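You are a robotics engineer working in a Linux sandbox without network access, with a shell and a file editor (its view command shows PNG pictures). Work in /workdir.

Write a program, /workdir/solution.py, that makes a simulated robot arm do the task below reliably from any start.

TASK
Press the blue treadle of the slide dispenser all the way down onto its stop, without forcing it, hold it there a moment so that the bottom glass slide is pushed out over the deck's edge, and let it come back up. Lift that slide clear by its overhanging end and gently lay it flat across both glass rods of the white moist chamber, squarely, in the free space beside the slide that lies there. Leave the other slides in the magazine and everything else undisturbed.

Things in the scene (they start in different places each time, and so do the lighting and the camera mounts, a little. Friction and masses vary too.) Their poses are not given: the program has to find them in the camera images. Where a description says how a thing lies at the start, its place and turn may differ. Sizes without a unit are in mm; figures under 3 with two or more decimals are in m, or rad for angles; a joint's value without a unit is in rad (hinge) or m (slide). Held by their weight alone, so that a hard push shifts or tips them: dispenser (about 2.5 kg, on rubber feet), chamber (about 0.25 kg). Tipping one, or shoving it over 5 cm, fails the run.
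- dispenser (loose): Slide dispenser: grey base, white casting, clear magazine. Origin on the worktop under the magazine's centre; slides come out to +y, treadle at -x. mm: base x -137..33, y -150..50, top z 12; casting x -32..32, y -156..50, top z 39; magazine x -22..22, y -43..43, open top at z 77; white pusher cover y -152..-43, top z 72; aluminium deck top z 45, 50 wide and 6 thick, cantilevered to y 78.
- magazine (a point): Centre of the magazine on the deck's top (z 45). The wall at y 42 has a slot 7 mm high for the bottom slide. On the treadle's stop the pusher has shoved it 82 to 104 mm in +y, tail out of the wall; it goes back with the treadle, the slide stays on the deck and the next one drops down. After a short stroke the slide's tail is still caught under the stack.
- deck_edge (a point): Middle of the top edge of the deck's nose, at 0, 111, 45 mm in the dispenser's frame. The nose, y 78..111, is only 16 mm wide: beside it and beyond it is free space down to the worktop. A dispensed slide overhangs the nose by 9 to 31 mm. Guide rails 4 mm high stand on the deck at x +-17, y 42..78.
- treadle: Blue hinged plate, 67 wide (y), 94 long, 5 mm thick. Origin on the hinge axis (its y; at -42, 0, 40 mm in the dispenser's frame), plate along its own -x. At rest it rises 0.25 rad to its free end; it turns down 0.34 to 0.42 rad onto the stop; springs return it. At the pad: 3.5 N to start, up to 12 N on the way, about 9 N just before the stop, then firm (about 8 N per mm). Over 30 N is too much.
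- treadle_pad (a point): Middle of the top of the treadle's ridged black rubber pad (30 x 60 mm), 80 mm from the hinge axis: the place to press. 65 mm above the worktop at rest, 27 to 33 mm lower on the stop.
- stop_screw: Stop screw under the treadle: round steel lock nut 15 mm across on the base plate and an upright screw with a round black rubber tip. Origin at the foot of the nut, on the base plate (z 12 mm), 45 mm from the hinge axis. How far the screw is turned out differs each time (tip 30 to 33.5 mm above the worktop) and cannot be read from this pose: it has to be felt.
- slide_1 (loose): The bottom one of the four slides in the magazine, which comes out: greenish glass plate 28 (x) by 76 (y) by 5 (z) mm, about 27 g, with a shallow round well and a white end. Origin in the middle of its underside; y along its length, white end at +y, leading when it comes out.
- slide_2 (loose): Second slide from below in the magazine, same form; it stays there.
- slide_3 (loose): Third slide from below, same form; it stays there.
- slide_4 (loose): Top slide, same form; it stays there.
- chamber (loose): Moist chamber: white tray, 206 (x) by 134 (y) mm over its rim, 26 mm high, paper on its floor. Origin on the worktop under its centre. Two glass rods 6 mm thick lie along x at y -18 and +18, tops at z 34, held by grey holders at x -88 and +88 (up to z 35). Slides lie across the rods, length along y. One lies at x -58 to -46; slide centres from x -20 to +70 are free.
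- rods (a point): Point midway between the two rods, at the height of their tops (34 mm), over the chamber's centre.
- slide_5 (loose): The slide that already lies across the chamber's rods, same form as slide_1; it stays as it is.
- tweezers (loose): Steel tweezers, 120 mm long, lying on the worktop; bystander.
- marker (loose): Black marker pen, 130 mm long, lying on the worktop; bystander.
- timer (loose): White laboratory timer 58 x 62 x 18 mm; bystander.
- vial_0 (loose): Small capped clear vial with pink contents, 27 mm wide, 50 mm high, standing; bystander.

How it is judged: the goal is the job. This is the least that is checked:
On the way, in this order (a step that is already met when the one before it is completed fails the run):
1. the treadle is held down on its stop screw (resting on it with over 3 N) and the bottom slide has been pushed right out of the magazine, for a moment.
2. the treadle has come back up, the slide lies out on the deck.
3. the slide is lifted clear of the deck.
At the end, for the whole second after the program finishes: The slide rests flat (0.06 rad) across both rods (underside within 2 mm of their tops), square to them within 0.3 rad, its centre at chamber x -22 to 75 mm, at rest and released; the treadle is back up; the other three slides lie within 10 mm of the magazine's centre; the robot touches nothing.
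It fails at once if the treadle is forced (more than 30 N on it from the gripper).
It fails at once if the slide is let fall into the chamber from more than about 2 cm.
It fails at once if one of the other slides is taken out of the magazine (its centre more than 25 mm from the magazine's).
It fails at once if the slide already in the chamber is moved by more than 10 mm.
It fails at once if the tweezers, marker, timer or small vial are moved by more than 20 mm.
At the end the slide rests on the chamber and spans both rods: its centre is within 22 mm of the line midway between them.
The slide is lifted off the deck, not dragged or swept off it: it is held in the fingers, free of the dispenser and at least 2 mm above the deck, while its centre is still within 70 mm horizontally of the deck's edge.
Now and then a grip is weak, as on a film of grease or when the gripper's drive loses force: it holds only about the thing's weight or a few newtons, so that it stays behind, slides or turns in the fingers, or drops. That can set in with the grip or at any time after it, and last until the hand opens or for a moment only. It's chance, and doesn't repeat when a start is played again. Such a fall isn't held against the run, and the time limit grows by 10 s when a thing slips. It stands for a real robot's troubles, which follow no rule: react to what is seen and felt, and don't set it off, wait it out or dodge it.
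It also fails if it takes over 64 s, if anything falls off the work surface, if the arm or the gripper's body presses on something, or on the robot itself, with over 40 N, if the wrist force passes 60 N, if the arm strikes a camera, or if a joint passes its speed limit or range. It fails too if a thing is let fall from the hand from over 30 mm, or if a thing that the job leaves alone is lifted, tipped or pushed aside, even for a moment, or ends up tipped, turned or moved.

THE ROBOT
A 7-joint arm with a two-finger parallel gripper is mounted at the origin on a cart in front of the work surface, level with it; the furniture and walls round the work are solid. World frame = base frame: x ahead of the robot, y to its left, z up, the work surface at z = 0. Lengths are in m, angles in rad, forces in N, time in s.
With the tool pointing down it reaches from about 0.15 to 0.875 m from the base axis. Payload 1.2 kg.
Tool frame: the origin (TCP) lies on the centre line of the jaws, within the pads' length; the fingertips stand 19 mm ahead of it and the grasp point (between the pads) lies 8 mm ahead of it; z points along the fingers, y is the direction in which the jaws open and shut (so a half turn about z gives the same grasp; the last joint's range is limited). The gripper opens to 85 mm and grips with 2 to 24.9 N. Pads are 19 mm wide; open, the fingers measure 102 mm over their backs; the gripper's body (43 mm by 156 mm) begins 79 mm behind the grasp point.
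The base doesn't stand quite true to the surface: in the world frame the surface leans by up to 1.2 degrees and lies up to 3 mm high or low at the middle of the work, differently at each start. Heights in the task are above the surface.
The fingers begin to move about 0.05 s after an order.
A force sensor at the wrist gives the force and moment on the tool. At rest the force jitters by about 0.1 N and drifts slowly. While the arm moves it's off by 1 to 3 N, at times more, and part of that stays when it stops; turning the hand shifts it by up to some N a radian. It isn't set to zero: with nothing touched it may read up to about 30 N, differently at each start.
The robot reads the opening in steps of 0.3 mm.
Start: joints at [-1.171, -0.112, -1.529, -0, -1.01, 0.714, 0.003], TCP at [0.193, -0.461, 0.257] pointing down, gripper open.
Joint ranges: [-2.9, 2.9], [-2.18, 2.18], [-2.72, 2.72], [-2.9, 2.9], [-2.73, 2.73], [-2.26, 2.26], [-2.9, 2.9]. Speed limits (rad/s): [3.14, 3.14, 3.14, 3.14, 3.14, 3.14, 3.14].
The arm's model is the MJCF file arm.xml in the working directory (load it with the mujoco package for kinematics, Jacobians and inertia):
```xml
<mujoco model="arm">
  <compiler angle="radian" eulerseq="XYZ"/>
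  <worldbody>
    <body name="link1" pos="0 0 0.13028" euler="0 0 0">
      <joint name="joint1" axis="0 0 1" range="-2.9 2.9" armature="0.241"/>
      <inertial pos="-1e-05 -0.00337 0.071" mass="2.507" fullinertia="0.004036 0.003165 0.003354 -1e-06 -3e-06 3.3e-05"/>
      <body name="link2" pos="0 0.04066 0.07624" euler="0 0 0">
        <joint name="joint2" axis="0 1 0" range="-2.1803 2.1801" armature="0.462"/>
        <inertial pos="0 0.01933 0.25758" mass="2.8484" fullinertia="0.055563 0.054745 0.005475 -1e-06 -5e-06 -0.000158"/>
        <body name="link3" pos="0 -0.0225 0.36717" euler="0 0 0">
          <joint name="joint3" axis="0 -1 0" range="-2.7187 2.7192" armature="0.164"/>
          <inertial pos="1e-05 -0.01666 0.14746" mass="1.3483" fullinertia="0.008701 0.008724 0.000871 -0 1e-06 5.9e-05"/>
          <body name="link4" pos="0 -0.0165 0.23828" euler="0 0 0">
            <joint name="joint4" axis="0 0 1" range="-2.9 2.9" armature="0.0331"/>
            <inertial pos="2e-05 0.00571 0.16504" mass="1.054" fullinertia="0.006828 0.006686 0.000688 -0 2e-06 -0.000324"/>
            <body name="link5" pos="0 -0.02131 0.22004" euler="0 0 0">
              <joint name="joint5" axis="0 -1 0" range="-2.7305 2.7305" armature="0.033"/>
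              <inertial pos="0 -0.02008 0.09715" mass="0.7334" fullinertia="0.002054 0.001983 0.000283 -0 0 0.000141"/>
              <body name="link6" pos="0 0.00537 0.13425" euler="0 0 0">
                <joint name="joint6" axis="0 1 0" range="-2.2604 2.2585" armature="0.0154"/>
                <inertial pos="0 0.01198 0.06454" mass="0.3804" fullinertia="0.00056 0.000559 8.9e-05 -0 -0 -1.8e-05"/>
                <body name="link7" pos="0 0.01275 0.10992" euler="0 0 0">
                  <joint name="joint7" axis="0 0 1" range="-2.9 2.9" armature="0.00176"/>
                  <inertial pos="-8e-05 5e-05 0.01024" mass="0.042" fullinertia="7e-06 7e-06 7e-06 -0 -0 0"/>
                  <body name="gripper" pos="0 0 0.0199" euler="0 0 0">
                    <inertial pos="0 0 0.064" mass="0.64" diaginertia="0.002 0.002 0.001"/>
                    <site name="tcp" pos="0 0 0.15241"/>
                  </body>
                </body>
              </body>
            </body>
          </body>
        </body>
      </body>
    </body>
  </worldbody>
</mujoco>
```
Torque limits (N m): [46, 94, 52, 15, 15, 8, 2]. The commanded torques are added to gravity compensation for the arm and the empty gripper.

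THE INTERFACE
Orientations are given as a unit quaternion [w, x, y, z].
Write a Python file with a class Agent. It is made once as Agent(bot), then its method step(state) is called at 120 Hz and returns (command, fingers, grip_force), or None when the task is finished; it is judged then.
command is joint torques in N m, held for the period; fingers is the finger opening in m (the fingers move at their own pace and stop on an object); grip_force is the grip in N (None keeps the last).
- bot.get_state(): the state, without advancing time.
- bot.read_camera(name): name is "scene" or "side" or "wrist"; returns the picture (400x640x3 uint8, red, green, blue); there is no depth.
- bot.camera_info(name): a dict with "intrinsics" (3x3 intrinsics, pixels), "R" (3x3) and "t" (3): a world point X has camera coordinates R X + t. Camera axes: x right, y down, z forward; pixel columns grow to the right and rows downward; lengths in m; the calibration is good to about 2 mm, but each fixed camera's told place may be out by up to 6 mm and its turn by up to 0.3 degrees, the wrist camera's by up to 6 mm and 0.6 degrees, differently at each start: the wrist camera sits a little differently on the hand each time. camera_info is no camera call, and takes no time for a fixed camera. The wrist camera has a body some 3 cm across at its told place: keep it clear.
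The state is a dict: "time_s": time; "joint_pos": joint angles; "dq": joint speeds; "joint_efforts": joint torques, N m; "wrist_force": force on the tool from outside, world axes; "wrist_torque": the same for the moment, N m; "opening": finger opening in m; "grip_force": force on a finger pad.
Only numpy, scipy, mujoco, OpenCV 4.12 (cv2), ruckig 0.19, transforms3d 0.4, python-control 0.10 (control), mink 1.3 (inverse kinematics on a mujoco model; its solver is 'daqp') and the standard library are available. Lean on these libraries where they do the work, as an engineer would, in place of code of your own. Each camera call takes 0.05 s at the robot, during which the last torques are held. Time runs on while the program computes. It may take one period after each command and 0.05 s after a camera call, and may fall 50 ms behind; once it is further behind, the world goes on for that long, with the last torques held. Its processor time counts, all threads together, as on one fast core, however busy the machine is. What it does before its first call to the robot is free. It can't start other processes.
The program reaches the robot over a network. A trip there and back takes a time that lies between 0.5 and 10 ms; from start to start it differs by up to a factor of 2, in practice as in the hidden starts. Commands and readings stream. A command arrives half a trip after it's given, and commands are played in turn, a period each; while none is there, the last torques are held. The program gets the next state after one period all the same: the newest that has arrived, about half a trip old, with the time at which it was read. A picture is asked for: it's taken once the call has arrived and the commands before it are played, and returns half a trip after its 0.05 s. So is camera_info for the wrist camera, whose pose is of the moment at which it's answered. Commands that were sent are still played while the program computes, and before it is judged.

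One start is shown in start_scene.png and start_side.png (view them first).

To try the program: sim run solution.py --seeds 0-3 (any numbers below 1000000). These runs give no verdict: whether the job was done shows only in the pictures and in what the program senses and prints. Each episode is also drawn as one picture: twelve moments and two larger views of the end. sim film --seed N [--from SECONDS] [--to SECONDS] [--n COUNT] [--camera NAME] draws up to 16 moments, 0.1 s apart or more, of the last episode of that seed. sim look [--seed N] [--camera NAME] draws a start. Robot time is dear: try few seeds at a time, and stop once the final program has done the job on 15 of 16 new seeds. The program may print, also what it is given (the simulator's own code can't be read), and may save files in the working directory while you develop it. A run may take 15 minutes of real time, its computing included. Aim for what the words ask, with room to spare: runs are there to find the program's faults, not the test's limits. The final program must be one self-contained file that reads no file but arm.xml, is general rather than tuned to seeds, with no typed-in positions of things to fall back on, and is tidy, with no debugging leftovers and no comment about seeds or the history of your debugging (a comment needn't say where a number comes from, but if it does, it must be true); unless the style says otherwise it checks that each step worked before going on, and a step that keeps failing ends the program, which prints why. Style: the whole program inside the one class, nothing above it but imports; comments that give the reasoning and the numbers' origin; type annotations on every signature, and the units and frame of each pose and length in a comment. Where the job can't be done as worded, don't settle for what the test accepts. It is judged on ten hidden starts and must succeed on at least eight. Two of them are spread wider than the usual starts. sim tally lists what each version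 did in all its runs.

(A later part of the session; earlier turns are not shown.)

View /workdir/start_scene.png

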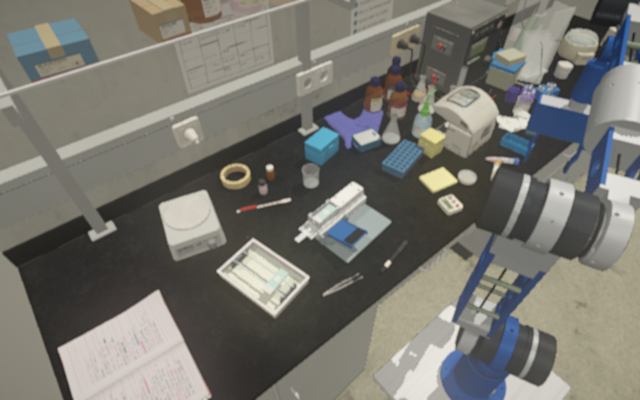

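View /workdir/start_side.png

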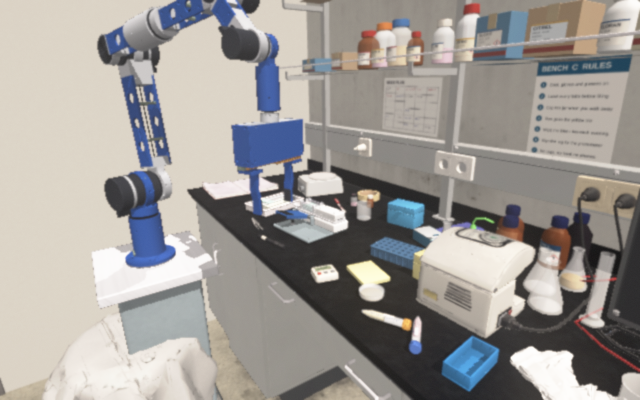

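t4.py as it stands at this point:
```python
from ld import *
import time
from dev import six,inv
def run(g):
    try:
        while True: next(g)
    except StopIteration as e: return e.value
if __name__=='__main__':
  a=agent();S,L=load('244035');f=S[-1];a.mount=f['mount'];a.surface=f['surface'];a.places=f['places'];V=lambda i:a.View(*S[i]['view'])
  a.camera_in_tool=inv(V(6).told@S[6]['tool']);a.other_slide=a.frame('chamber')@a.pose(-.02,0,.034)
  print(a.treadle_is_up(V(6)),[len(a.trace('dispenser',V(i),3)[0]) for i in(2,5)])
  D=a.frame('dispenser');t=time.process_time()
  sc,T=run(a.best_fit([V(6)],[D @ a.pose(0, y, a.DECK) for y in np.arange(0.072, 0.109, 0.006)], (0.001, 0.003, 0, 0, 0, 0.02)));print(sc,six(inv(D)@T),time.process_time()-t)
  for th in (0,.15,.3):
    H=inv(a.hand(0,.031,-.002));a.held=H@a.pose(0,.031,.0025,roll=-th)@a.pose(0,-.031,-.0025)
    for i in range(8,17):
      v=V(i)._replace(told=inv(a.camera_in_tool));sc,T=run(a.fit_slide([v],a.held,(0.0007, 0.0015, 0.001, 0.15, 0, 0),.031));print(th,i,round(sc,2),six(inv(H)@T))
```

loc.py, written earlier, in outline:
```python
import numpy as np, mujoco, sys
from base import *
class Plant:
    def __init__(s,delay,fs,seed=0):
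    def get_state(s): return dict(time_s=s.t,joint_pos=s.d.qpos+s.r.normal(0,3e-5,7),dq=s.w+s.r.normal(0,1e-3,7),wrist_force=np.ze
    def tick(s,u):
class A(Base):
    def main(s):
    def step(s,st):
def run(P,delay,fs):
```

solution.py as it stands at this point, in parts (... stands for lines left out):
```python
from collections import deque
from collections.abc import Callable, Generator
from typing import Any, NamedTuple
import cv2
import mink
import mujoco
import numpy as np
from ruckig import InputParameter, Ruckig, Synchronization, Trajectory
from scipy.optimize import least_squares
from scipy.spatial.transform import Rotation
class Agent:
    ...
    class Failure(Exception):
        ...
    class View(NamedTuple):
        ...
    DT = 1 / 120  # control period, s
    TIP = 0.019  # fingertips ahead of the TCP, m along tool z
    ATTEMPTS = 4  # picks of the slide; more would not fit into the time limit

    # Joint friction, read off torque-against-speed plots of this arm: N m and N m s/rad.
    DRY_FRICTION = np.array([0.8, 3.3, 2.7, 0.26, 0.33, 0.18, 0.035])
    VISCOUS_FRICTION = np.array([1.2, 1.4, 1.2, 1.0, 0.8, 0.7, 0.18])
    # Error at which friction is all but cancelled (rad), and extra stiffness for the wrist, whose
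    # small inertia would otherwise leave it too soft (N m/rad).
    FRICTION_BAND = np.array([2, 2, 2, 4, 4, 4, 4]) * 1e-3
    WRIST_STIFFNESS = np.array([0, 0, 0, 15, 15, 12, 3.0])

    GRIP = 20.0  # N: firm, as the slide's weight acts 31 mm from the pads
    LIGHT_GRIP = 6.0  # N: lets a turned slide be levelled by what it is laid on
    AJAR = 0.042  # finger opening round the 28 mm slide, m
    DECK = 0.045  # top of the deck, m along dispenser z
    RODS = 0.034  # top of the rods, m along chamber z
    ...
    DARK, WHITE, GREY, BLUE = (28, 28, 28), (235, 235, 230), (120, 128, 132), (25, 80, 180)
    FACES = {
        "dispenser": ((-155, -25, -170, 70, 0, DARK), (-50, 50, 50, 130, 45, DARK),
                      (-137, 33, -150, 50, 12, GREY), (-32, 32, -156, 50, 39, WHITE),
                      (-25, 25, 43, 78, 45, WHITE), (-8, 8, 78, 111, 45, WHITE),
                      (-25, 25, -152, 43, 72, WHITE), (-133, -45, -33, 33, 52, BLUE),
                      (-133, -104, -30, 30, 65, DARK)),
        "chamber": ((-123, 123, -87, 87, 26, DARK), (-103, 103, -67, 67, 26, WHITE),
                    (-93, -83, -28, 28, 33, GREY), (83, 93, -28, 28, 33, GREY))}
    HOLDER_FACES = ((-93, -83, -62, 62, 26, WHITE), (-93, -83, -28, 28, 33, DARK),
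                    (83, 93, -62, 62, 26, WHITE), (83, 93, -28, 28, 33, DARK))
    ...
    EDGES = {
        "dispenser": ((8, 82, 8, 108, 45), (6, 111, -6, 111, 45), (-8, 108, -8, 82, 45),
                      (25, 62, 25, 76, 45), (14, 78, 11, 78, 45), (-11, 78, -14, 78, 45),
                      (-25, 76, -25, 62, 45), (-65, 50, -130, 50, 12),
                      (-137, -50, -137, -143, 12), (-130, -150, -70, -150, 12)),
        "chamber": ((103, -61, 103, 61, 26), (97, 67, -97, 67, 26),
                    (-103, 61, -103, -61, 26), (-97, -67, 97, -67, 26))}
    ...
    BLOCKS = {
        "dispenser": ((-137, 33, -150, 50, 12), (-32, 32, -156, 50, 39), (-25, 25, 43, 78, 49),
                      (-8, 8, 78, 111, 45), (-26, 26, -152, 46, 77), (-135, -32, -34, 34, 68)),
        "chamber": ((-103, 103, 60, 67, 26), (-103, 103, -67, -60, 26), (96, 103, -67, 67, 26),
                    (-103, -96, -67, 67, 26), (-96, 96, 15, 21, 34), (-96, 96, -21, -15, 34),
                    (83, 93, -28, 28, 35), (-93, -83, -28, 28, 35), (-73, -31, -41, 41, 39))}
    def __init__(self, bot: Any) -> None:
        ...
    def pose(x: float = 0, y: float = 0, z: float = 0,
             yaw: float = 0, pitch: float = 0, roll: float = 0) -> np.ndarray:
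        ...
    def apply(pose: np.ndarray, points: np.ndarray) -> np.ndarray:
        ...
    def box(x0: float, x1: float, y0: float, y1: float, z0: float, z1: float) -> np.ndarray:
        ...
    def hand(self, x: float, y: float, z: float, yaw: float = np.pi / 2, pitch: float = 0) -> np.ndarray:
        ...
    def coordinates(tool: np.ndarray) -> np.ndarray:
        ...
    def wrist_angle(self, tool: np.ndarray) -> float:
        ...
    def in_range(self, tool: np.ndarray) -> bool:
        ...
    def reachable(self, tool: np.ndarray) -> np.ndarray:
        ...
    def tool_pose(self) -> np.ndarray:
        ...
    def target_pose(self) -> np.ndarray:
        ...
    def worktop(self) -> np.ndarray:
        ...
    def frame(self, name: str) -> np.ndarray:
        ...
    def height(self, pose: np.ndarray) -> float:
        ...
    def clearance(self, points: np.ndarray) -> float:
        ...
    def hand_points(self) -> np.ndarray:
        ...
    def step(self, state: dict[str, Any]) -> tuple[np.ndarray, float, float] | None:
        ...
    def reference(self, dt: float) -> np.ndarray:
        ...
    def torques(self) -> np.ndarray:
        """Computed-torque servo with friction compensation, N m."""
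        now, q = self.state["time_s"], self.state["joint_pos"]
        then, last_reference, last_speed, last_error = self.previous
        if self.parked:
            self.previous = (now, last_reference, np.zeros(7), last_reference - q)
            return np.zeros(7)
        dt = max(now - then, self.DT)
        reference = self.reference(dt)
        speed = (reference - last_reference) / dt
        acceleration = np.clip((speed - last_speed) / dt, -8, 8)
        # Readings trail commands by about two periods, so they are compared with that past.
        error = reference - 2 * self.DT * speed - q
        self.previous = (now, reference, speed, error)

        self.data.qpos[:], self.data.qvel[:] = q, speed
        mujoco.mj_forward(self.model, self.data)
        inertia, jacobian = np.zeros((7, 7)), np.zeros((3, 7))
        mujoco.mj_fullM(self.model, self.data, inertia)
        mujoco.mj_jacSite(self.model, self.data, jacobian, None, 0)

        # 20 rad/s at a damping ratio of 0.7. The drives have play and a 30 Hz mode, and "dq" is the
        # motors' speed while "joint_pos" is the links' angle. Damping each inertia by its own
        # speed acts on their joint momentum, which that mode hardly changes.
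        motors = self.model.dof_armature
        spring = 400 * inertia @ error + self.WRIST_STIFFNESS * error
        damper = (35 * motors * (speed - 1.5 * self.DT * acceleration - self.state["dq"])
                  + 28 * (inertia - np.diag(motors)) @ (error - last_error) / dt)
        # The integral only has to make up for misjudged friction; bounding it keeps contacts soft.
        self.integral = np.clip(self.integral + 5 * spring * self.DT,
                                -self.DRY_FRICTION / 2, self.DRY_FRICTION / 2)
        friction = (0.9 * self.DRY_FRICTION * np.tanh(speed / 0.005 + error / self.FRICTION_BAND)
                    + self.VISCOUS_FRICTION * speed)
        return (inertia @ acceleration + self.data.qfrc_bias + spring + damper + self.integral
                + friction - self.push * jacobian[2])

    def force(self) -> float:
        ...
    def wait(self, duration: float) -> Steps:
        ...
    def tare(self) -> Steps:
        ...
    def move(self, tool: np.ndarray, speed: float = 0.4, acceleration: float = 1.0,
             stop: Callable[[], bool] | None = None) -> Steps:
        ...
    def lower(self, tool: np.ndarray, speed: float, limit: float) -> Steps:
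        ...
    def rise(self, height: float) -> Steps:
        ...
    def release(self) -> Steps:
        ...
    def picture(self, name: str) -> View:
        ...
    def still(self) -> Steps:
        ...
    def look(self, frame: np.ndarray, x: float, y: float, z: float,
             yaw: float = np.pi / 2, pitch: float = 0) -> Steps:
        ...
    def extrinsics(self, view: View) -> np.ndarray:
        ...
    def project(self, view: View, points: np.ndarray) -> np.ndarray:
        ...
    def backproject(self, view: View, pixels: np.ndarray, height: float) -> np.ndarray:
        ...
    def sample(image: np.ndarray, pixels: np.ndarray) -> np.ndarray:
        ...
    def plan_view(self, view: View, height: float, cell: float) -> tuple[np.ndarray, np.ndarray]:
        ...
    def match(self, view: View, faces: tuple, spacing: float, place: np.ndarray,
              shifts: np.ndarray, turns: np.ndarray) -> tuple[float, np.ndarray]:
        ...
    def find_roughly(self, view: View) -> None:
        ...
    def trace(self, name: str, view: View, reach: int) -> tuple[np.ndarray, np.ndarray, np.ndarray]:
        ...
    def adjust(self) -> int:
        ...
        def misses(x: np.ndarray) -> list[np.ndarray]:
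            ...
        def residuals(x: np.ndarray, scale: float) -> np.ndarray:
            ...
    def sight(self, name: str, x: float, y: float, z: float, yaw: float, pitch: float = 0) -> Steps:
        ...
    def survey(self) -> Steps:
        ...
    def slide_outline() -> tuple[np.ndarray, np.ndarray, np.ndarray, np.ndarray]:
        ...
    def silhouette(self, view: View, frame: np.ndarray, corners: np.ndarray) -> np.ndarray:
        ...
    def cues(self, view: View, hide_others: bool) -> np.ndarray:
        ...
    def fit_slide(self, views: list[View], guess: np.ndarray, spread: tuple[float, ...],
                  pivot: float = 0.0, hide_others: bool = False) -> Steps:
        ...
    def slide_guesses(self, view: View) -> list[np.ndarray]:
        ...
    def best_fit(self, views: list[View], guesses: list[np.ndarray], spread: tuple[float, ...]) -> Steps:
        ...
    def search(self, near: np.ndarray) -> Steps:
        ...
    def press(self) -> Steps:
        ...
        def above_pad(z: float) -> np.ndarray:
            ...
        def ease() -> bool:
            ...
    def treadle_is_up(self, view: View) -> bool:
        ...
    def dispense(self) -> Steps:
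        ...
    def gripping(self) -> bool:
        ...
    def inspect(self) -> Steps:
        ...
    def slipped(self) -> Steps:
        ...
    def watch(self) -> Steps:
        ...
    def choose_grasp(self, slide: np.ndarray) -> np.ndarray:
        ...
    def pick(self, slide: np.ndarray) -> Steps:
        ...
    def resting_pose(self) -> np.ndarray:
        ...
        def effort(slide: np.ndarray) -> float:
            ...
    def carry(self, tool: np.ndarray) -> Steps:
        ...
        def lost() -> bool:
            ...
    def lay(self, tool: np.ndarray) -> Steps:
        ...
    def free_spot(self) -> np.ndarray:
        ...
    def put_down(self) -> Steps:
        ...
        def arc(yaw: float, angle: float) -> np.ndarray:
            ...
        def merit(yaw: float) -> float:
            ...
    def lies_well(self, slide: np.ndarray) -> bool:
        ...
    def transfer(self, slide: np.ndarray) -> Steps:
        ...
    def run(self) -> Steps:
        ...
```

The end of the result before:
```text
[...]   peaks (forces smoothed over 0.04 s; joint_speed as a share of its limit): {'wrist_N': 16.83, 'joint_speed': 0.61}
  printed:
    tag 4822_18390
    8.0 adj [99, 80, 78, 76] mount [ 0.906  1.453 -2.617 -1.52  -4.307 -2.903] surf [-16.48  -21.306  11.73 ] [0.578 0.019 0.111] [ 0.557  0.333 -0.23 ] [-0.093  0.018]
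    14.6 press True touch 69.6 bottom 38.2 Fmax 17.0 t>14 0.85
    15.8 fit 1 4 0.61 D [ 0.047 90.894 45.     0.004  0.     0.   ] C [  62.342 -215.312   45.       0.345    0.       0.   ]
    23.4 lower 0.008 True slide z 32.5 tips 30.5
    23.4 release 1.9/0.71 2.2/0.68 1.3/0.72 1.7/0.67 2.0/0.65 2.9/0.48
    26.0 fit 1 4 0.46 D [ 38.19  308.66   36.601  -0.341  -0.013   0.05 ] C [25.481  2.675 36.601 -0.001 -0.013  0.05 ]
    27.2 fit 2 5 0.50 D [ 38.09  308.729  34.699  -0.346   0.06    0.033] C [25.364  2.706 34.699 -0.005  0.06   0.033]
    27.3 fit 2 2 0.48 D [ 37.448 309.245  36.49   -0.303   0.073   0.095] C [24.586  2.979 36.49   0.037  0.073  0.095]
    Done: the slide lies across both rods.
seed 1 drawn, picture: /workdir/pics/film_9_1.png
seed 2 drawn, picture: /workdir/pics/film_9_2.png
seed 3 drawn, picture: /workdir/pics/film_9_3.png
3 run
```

```bash
cd /workdir; python ld.py 209049_18390; sim film --seed 2 --from 19 --to 32 --n 16 --camera wrist
```

View /workdir/m.png

View /workdir/g.png

```text
picture: /workdir/pics/part_0_2.png
```

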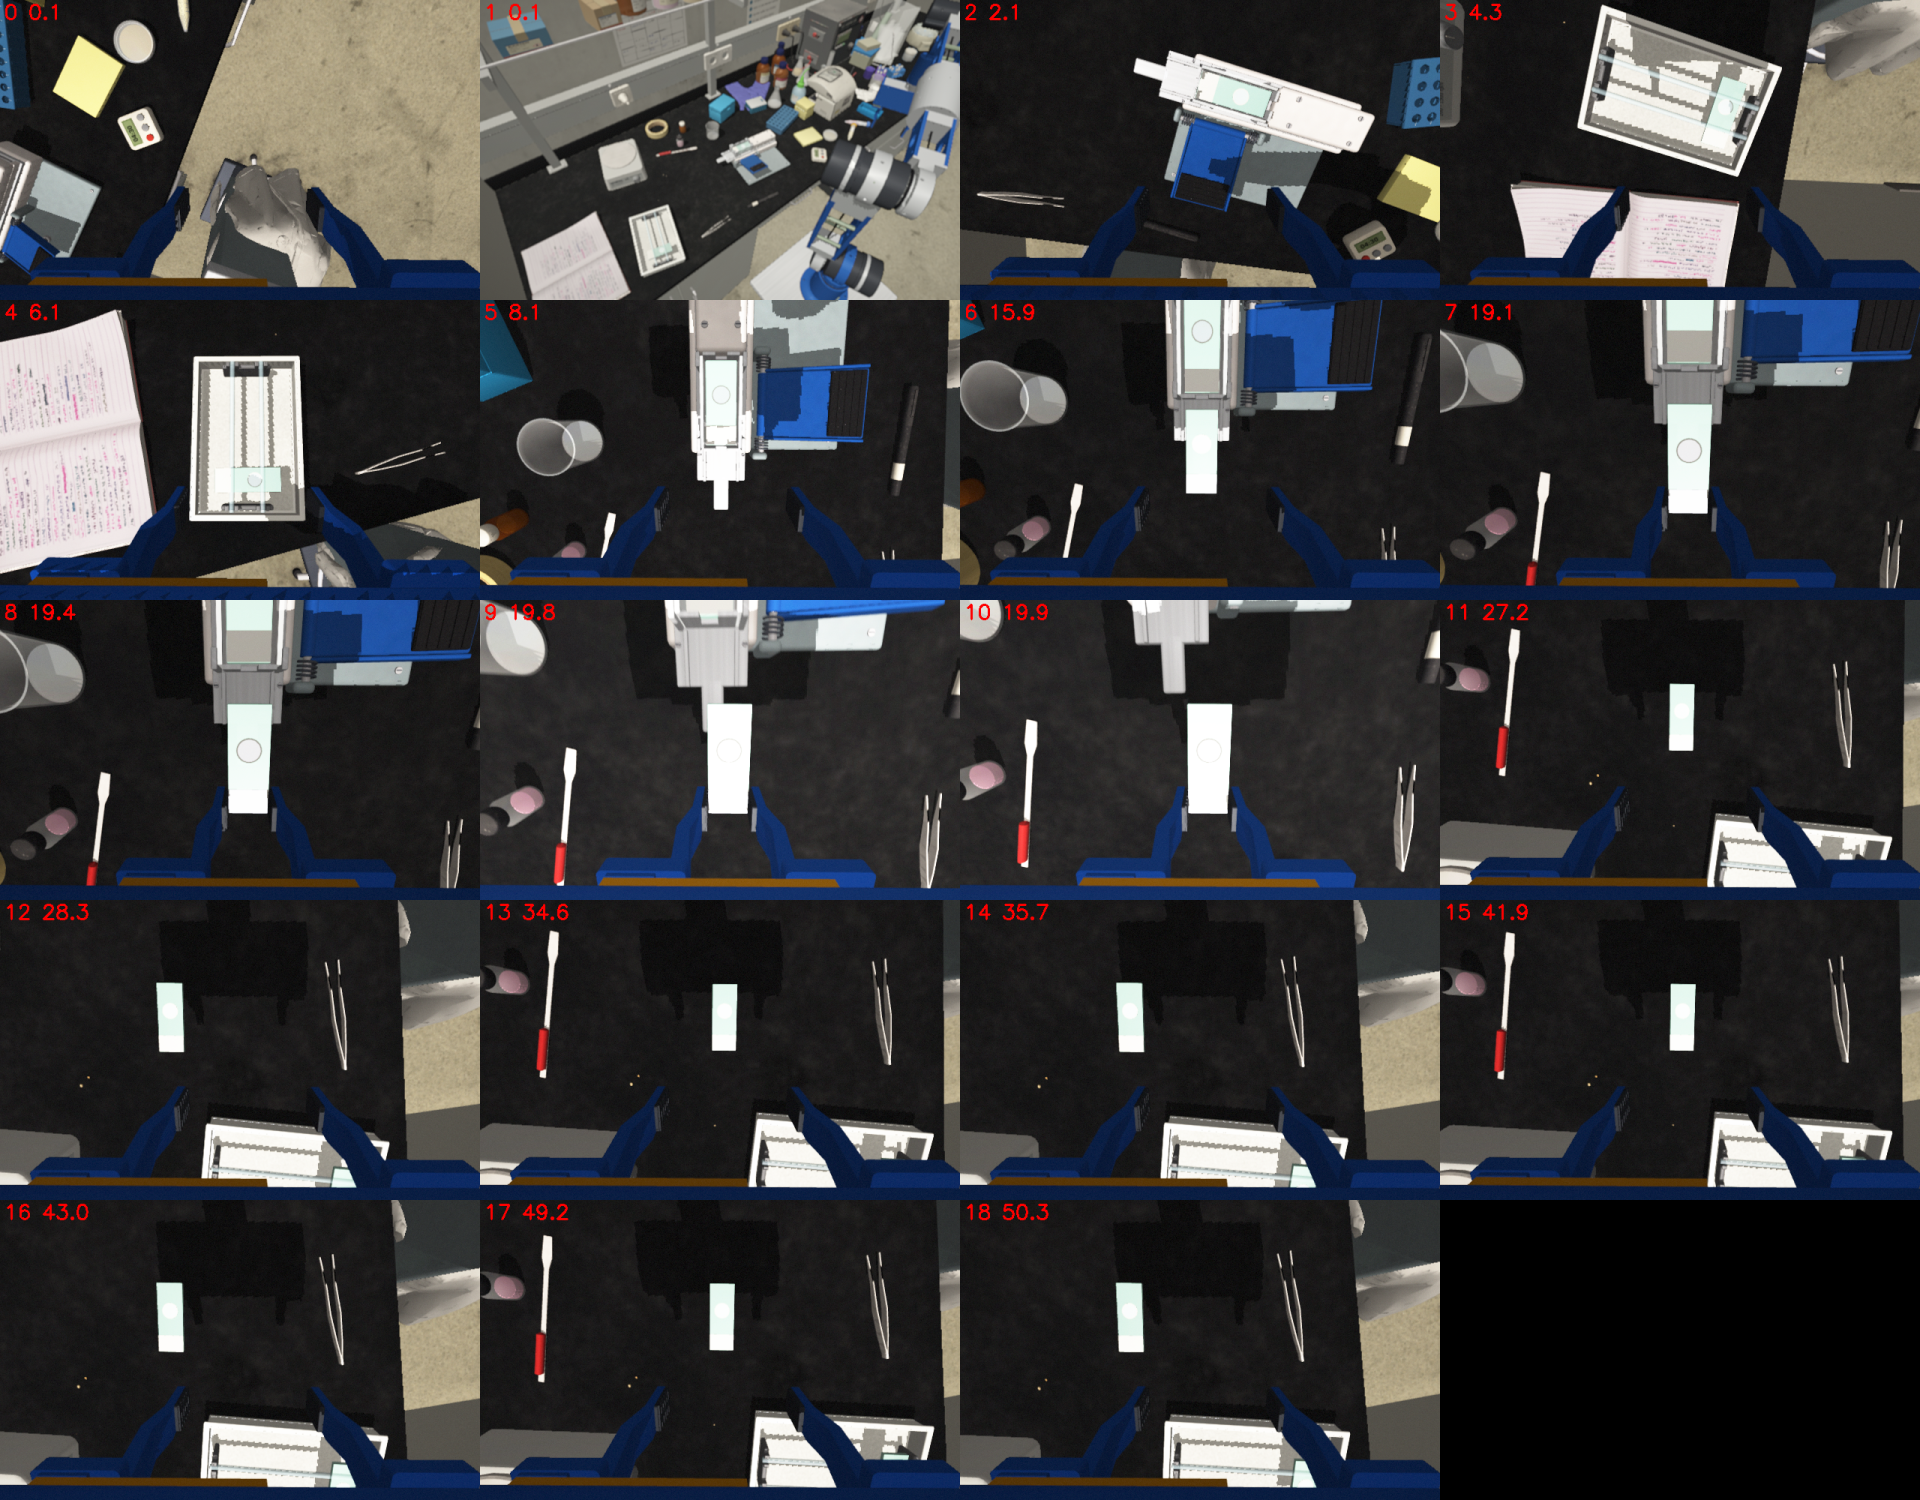

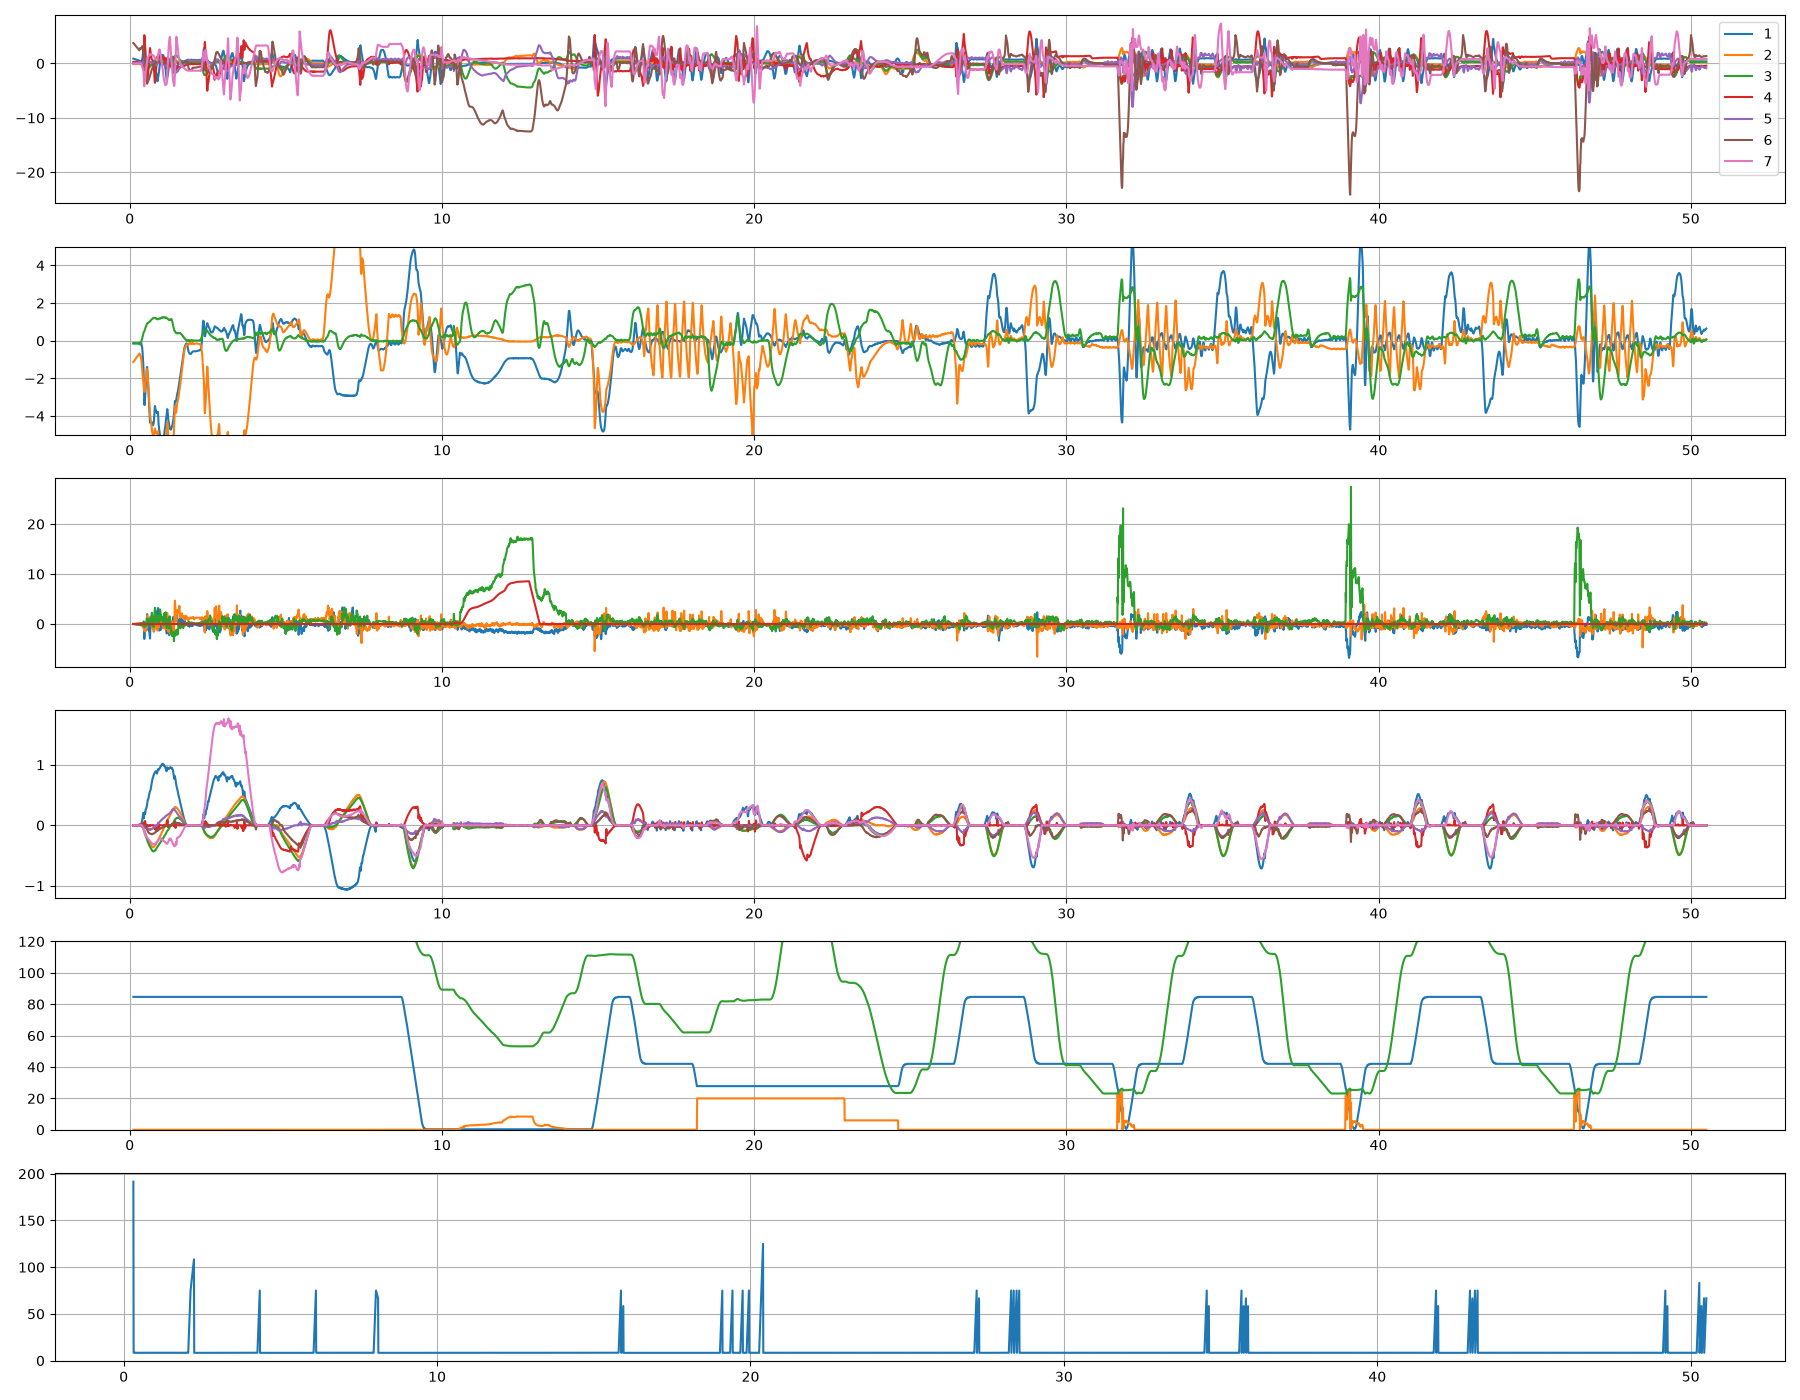

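```bash
cd /workdir; cat > t6.py <<'E'
from t4 import *
from scipy.optimize import least_squares
for tag,touch in (('62889_18390',68.4),('209049_18390',67.8),('4822_18390',69.6)):
    a=agent();S,L=load(tag);f=S[-1];a.mount=f['mount'];a.surface=f['surface'];a.places=f['places']
    a.sightings=[(n,a.View(*S[i]['view'])) for i,n in zip((2,3,4,5),('dispenser','chamber','chamber','dispenser'))]
    W=a.apply(a.frame('dispenser'),np.array([-.118,0,touch/1e3]));Wc=a.apply(a.frame('chamber'),np.array([.025,0,.034]));Wd=a.apply(a.frame('dispenser'),np.array([0,.12,.045]))
    tr=[a.trace(n,v,4) for n,v in a.sightings];x0=np.r_[a.mount,a.surface,a.places['dispenser'],a.places['chamber'],np.zeros(8)]
    def res(x,pr):
        a.mount=x[:6];a.surface=x[6:9];a.places=dict(dispenser=x[9:12],chamber=x[12:15]);r=[]
        for (n,v),(P,px,nn) in zip(a.sightings,tr):
            F=a.frame(n)*((1+x[18],1+x[17],1,1) if n=='chamber' else 1)
            K=v.intrinsics.copy();K[0,0]*=1+x[19];K[1,1]*=1+x[19];q=a.project(v._replace(intrinsics=K),a.apply(F,P));c=K[:2,2];q=c+(q-c)*(1+x[20]*(((q-c)/306)**2).sum(1,keepdims=True))
            r.append(((px-q)*nn).sum(1)-(x[15] if n=='chamber' else np.where(P[:,2]<.02,x[21],x[16])))
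        return np.r_[np.concatenate(r)/.4,x[:9]/([.004]*3+[.007]*3+[.01,.015,.015]),x[15:]/pr]
    e=1e-6
    for name,pr in dict(bias=[.3,.3,.02,e,e,e,.3,1],len=[.3,.3,.02,.02,e,e,.3,1],foc=[.3,.3,.02,e,.01,e,.3,1],dist=[.3,.3,.02,e,e,.05,.3,1]).items():
        r=least_squares(res,x0,args=(np.array(pr),),loss='soft_l1',x_scale='jac');res(r.x,np.array(pr))
        h=lambda p:a.apply(inv(a.worktop()),p)[2]*1e3
        print(name,'%.1f'%r.cost,r.x[:6]*1e3,r.x[6:9]*1e3,r.x[15:22].round(3),'touch %.1f deck %.1f rods %.1f'%(h(W),h(Wd),h(Wc)))
    k=(L[:,0]>10)&(L[:,0]<11.2)
E
python t6.py
cat > loc2.py <<'E'
from loc import Plant
import numpy as np,sys,types
src=open('solution.py').read()
def job(arg):
    name,subs=arg; s=src
    for x,y in subs:
        assert x in s,x
        s=s.replace(x,y)
    M={};exec(s,M);out=name
    class A(M['Agent']):
        def run(s):
            s.marks=[];P=np.pi/2
            for g,v,a in [((.56,-.01,.1,P),.4,1),((.55,.0,.06,P),.25,.8),((.55,.0,.043,P),.025,.3),((.55,.01,.063,P),.06,.4),((.45,.3,.06,P-.3),.15,.4),((.45,.3,.035,P-.3),.05,.3)]:
                yield from s.move(s.hand(*g),v,a); yield from s.wait(.3); s.marks.append(len(log)); yield from s.wait(.6)
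    for dl,fs,lf in [(.003,1,.05),(.01,.65,.05),(.01,.8,.02),(.014,1.25,.15)]:
        pl=Plant(dl,fs);pl.m.dof_frictionloss[0]=lf;pl.m.dof_frictionloss[5]=lf/8;a=A(pl);log=[]
        while (c:=a.step(pl.get_state())) is not None:
            pl.tick(c[0]);log.append(a.tool_pose()[:3,3]-a.target[:3])
        n=np.linalg.norm(log,axis=1)*1e3;k=a.marks
        out+=f' | slow {np.linalg.norm(np.array(log)[k[1]:k[2],:2],axis=1).max()*1e3:.2f} rest {np.mean([n[i:i+70].max() for i in k]):.2f} {np.max([n[i:i+70].max() for i in k]):.2f}'
    return out
if __name__=='__main__':
    from multiprocessing import Pool
    B=("[2, 2, 2, 4, 4, 4, 4]",)
    band=lambda x:("[2, 2, 2, 4, 4, 4, 4]",f"[{x}, 2, 2, 4, 4, 4, 4]")
    km=lambda x:("35 * motors",f"np.array([{x},35,35,35,35,35,35]) * motors")
    kp=lambda x:("400 * inertia @ error",f"inertia @ (np.array([{x},400,400,400,400,400,400])*error)")
    kd=lambda x:("(error - last_error) / dt",f"((error - last_error)*np.array([{x},1,1,1,1,1,1])) / dt")
    ki=lambda x:("5 * spring",f"np.array([{x},5,5,5,5,5,5]) * spring")
    V={'base':[],'band':[band(20)],'km':[km(70)],'band km':[band(20),km(70)],'kp':[band(20),km(60),kp(200),kd(.7)],'kp kd':[band(20),km(70),kp(200),kd(.4)],'ki':[band(20),km(60),ki(1)],'kd':[band(20),km(60),kd(.5)],'kp kd1':[band(20),km(60),kp(200)],'kp ki':[band(20),km(60),kp(200),kd(.7),ki(2)],'kp b4':[band(4),km(60),kp(150),kd(.7),ki(2)],'kp100':[band(4),km(60),kp(100),kd(.5),ki(2)]}
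    for o in Pool(4).map(job,V.items()):print(o)
E
OMP_NUM_THREADS=1 python loc2.py
```

```text
bias 27.9 [-3.629  3.453  1.285  3.238 -3.73  -2.941] [ 7.062 14.03  -0.378] [ 0.673 -0.193  0.015  0.    -0.    -0.    -0.396] touch 67.8 deck 45.1 rods 35.3
len 25.1 [-3.687  3.027  2.174  2.824 -3.234 -3.813] [ 6.931 13.078 -3.504] [ 0.031 -0.167  0.028  0.011 -0.    -0.    -0.455] touch 67.2 deck 44.7 rods 35.8
foc 27.8 [-3.671  3.267  0.506  3.281 -3.585 -3.463] [ 6.906 13.55  -0.741] [ 0.766 -0.198  0.014  0.    -0.004 -0.    -0.356] touch 67.7 deck 45.0 rods 35.3
dist 27.7 [-3.567  3.817  1.052  3.075 -3.943 -1.738] [ 7.332 14.611 -0.419] [ 0.626 -0.198  0.015  0.    -0.    -0.003 -0.383] touch 67.9 deck 45.2 rods 35.4
bias 26.3 [0.44  5.625 3.602 3.811 3.056 1.977] [-3.045 -5.457 16.793] [ 0.247 -0.159  0.017  0.    -0.    -0.    -0.232] touch 67.5 deck 45.0 rods 34.6
len 25.6 [0.488 5.384 4.22  3.66  3.087 1.549] [-2.85  -5.473 14.67 ] [ 0.046 -0.138  0.024  0.006 -0.    -0.    -0.275] touch 67.0 deck 44.8 rods 35.1
foc 26.1 [0.318 5.348 2.481 3.73  3.53  1.174] [-3.306 -6.304 16.512] [ 0.347 -0.168  0.016  0.    -0.005 -0.    -0.177] touch 67.4 deck 44.8 rods 34.6
dist 26.1 [0.522 6.112 3.342 3.75  2.724 3.605] [-2.69  -4.624 16.627] [ 0.207 -0.164  0.017  0.    -0.    -0.004 -0.209] touch 67.5 deck 45.2 rods 34.7
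bias 65.2 [ 1.078  1.438 -2.108 -1.224 -4.935 -2.591] [-16.194 -21.474   8.973] [ 0.338 -0.075  0.016  0.    -0.    -0.    -0.155] touch 69.3 deck 45.0 rods 34.5
len 63.5 [ 1.1    1.158 -1.326 -1.333 -4.813 -2.991] [-15.444 -21.084   6.217] [-0.027 -0.037  0.025  0.008 -0.    -0.    -0.185] touch 68.7 deck 44.9 rods 34.9
foc 65.1 [ 1.028  1.305 -2.689 -1.221 -4.753 -2.961] [-16.327 -21.899   8.75 ] [ 0.382 -0.078  0.015  0.    -0.003 -0.    -0.128] touch 69.2 deck 44.9 rods 34.5
dist 65.2 [ 1.082  1.469 -2.128 -1.234 -4.946 -2.49 ] [-16.175 -21.432   8.973] [ 0.335 -0.076  0.016  0.    -0.    -0.    -0.154] touch 69.3 deck 45.0 rods 34.5
base | slow 1.44 rest 0.68 1.13 | slow 1.71 rest 0.94 1.71 | slow 1.35 rest 1.07 2.08 | slow 1.97 rest 0.57 0.68
band | slow 1.12 rest 0.44 0.68 | slow 1.49 rest 0.87 1.34 | slow 1.94 rest 1.02 1.60 | slow 2.01 rest 0.50 0.83
km | slow 1.05 rest 0.55 0.74 | slow 0.81 rest 0.63 1.58 | slow 1.81 rest 1.18 1.82 | slow 1.92 rest 0.47 0.67
band km | slow 1.17 rest 0.62 1.01 | slow 1.14 rest 0.59 0.87 | slow 1.90 rest 1.17 1.67 | slow 1.93 rest 0.47 0.72
kp | slow 1.31 rest 0.67 0.86 | slow 1.00 rest 0.64 0.97 | slow 1.35 rest 0.80 1.25 | slow 1.91 rest 0.83 1.30
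kp kd | slow 1.36 rest 0.78 0.95 | slow 1.17 rest 0.41 0.65 | slow 1.34 rest 0.98 1.49 | slow 1.95 rest 0.94 1.16
ki | slow 1.12 rest 0.58 0.77 | slow 1.17 rest 0.39 0.46 | slow 1.33 rest 0.77 1.09 | slow 1.95 rest 0.67 1.09
kd | slow 1.04 rest 0.59 0.98 | slow 1.81 rest 1.12 2.08 | slow 2.09 rest 1.49 2.13 | slow 1.92 rest 0.50 0.66
kp kd1 | slow 1.26 rest 0.61 0.82 | slow 1.13 rest 0.58 0.77 | slow 1.35 rest 0.74 1.19 | slow 1.83 rest 0.76 1.14
kp ki | slow 1.34 rest 0.67 1.26 | slow 1.12 rest 0.50 0.77 | slow 1.36 rest 0.79 1.20 | slow 2.06 rest 0.80 1.43
kp b4 | slow 1.35 rest 0.59 1.09 | slow 1.13 rest 0.45 0.70 | slow 1.44 rest 0.99 1.54 | slow 1.86 rest 0.69 1.32
kp100 | slow 1.50 rest 0.67 1.51 | slow 1.16 rest 0.48 0.77 | slow 1.54 rest 0.84 1.31 | slow 2.24 rest 0.73 1.19
```

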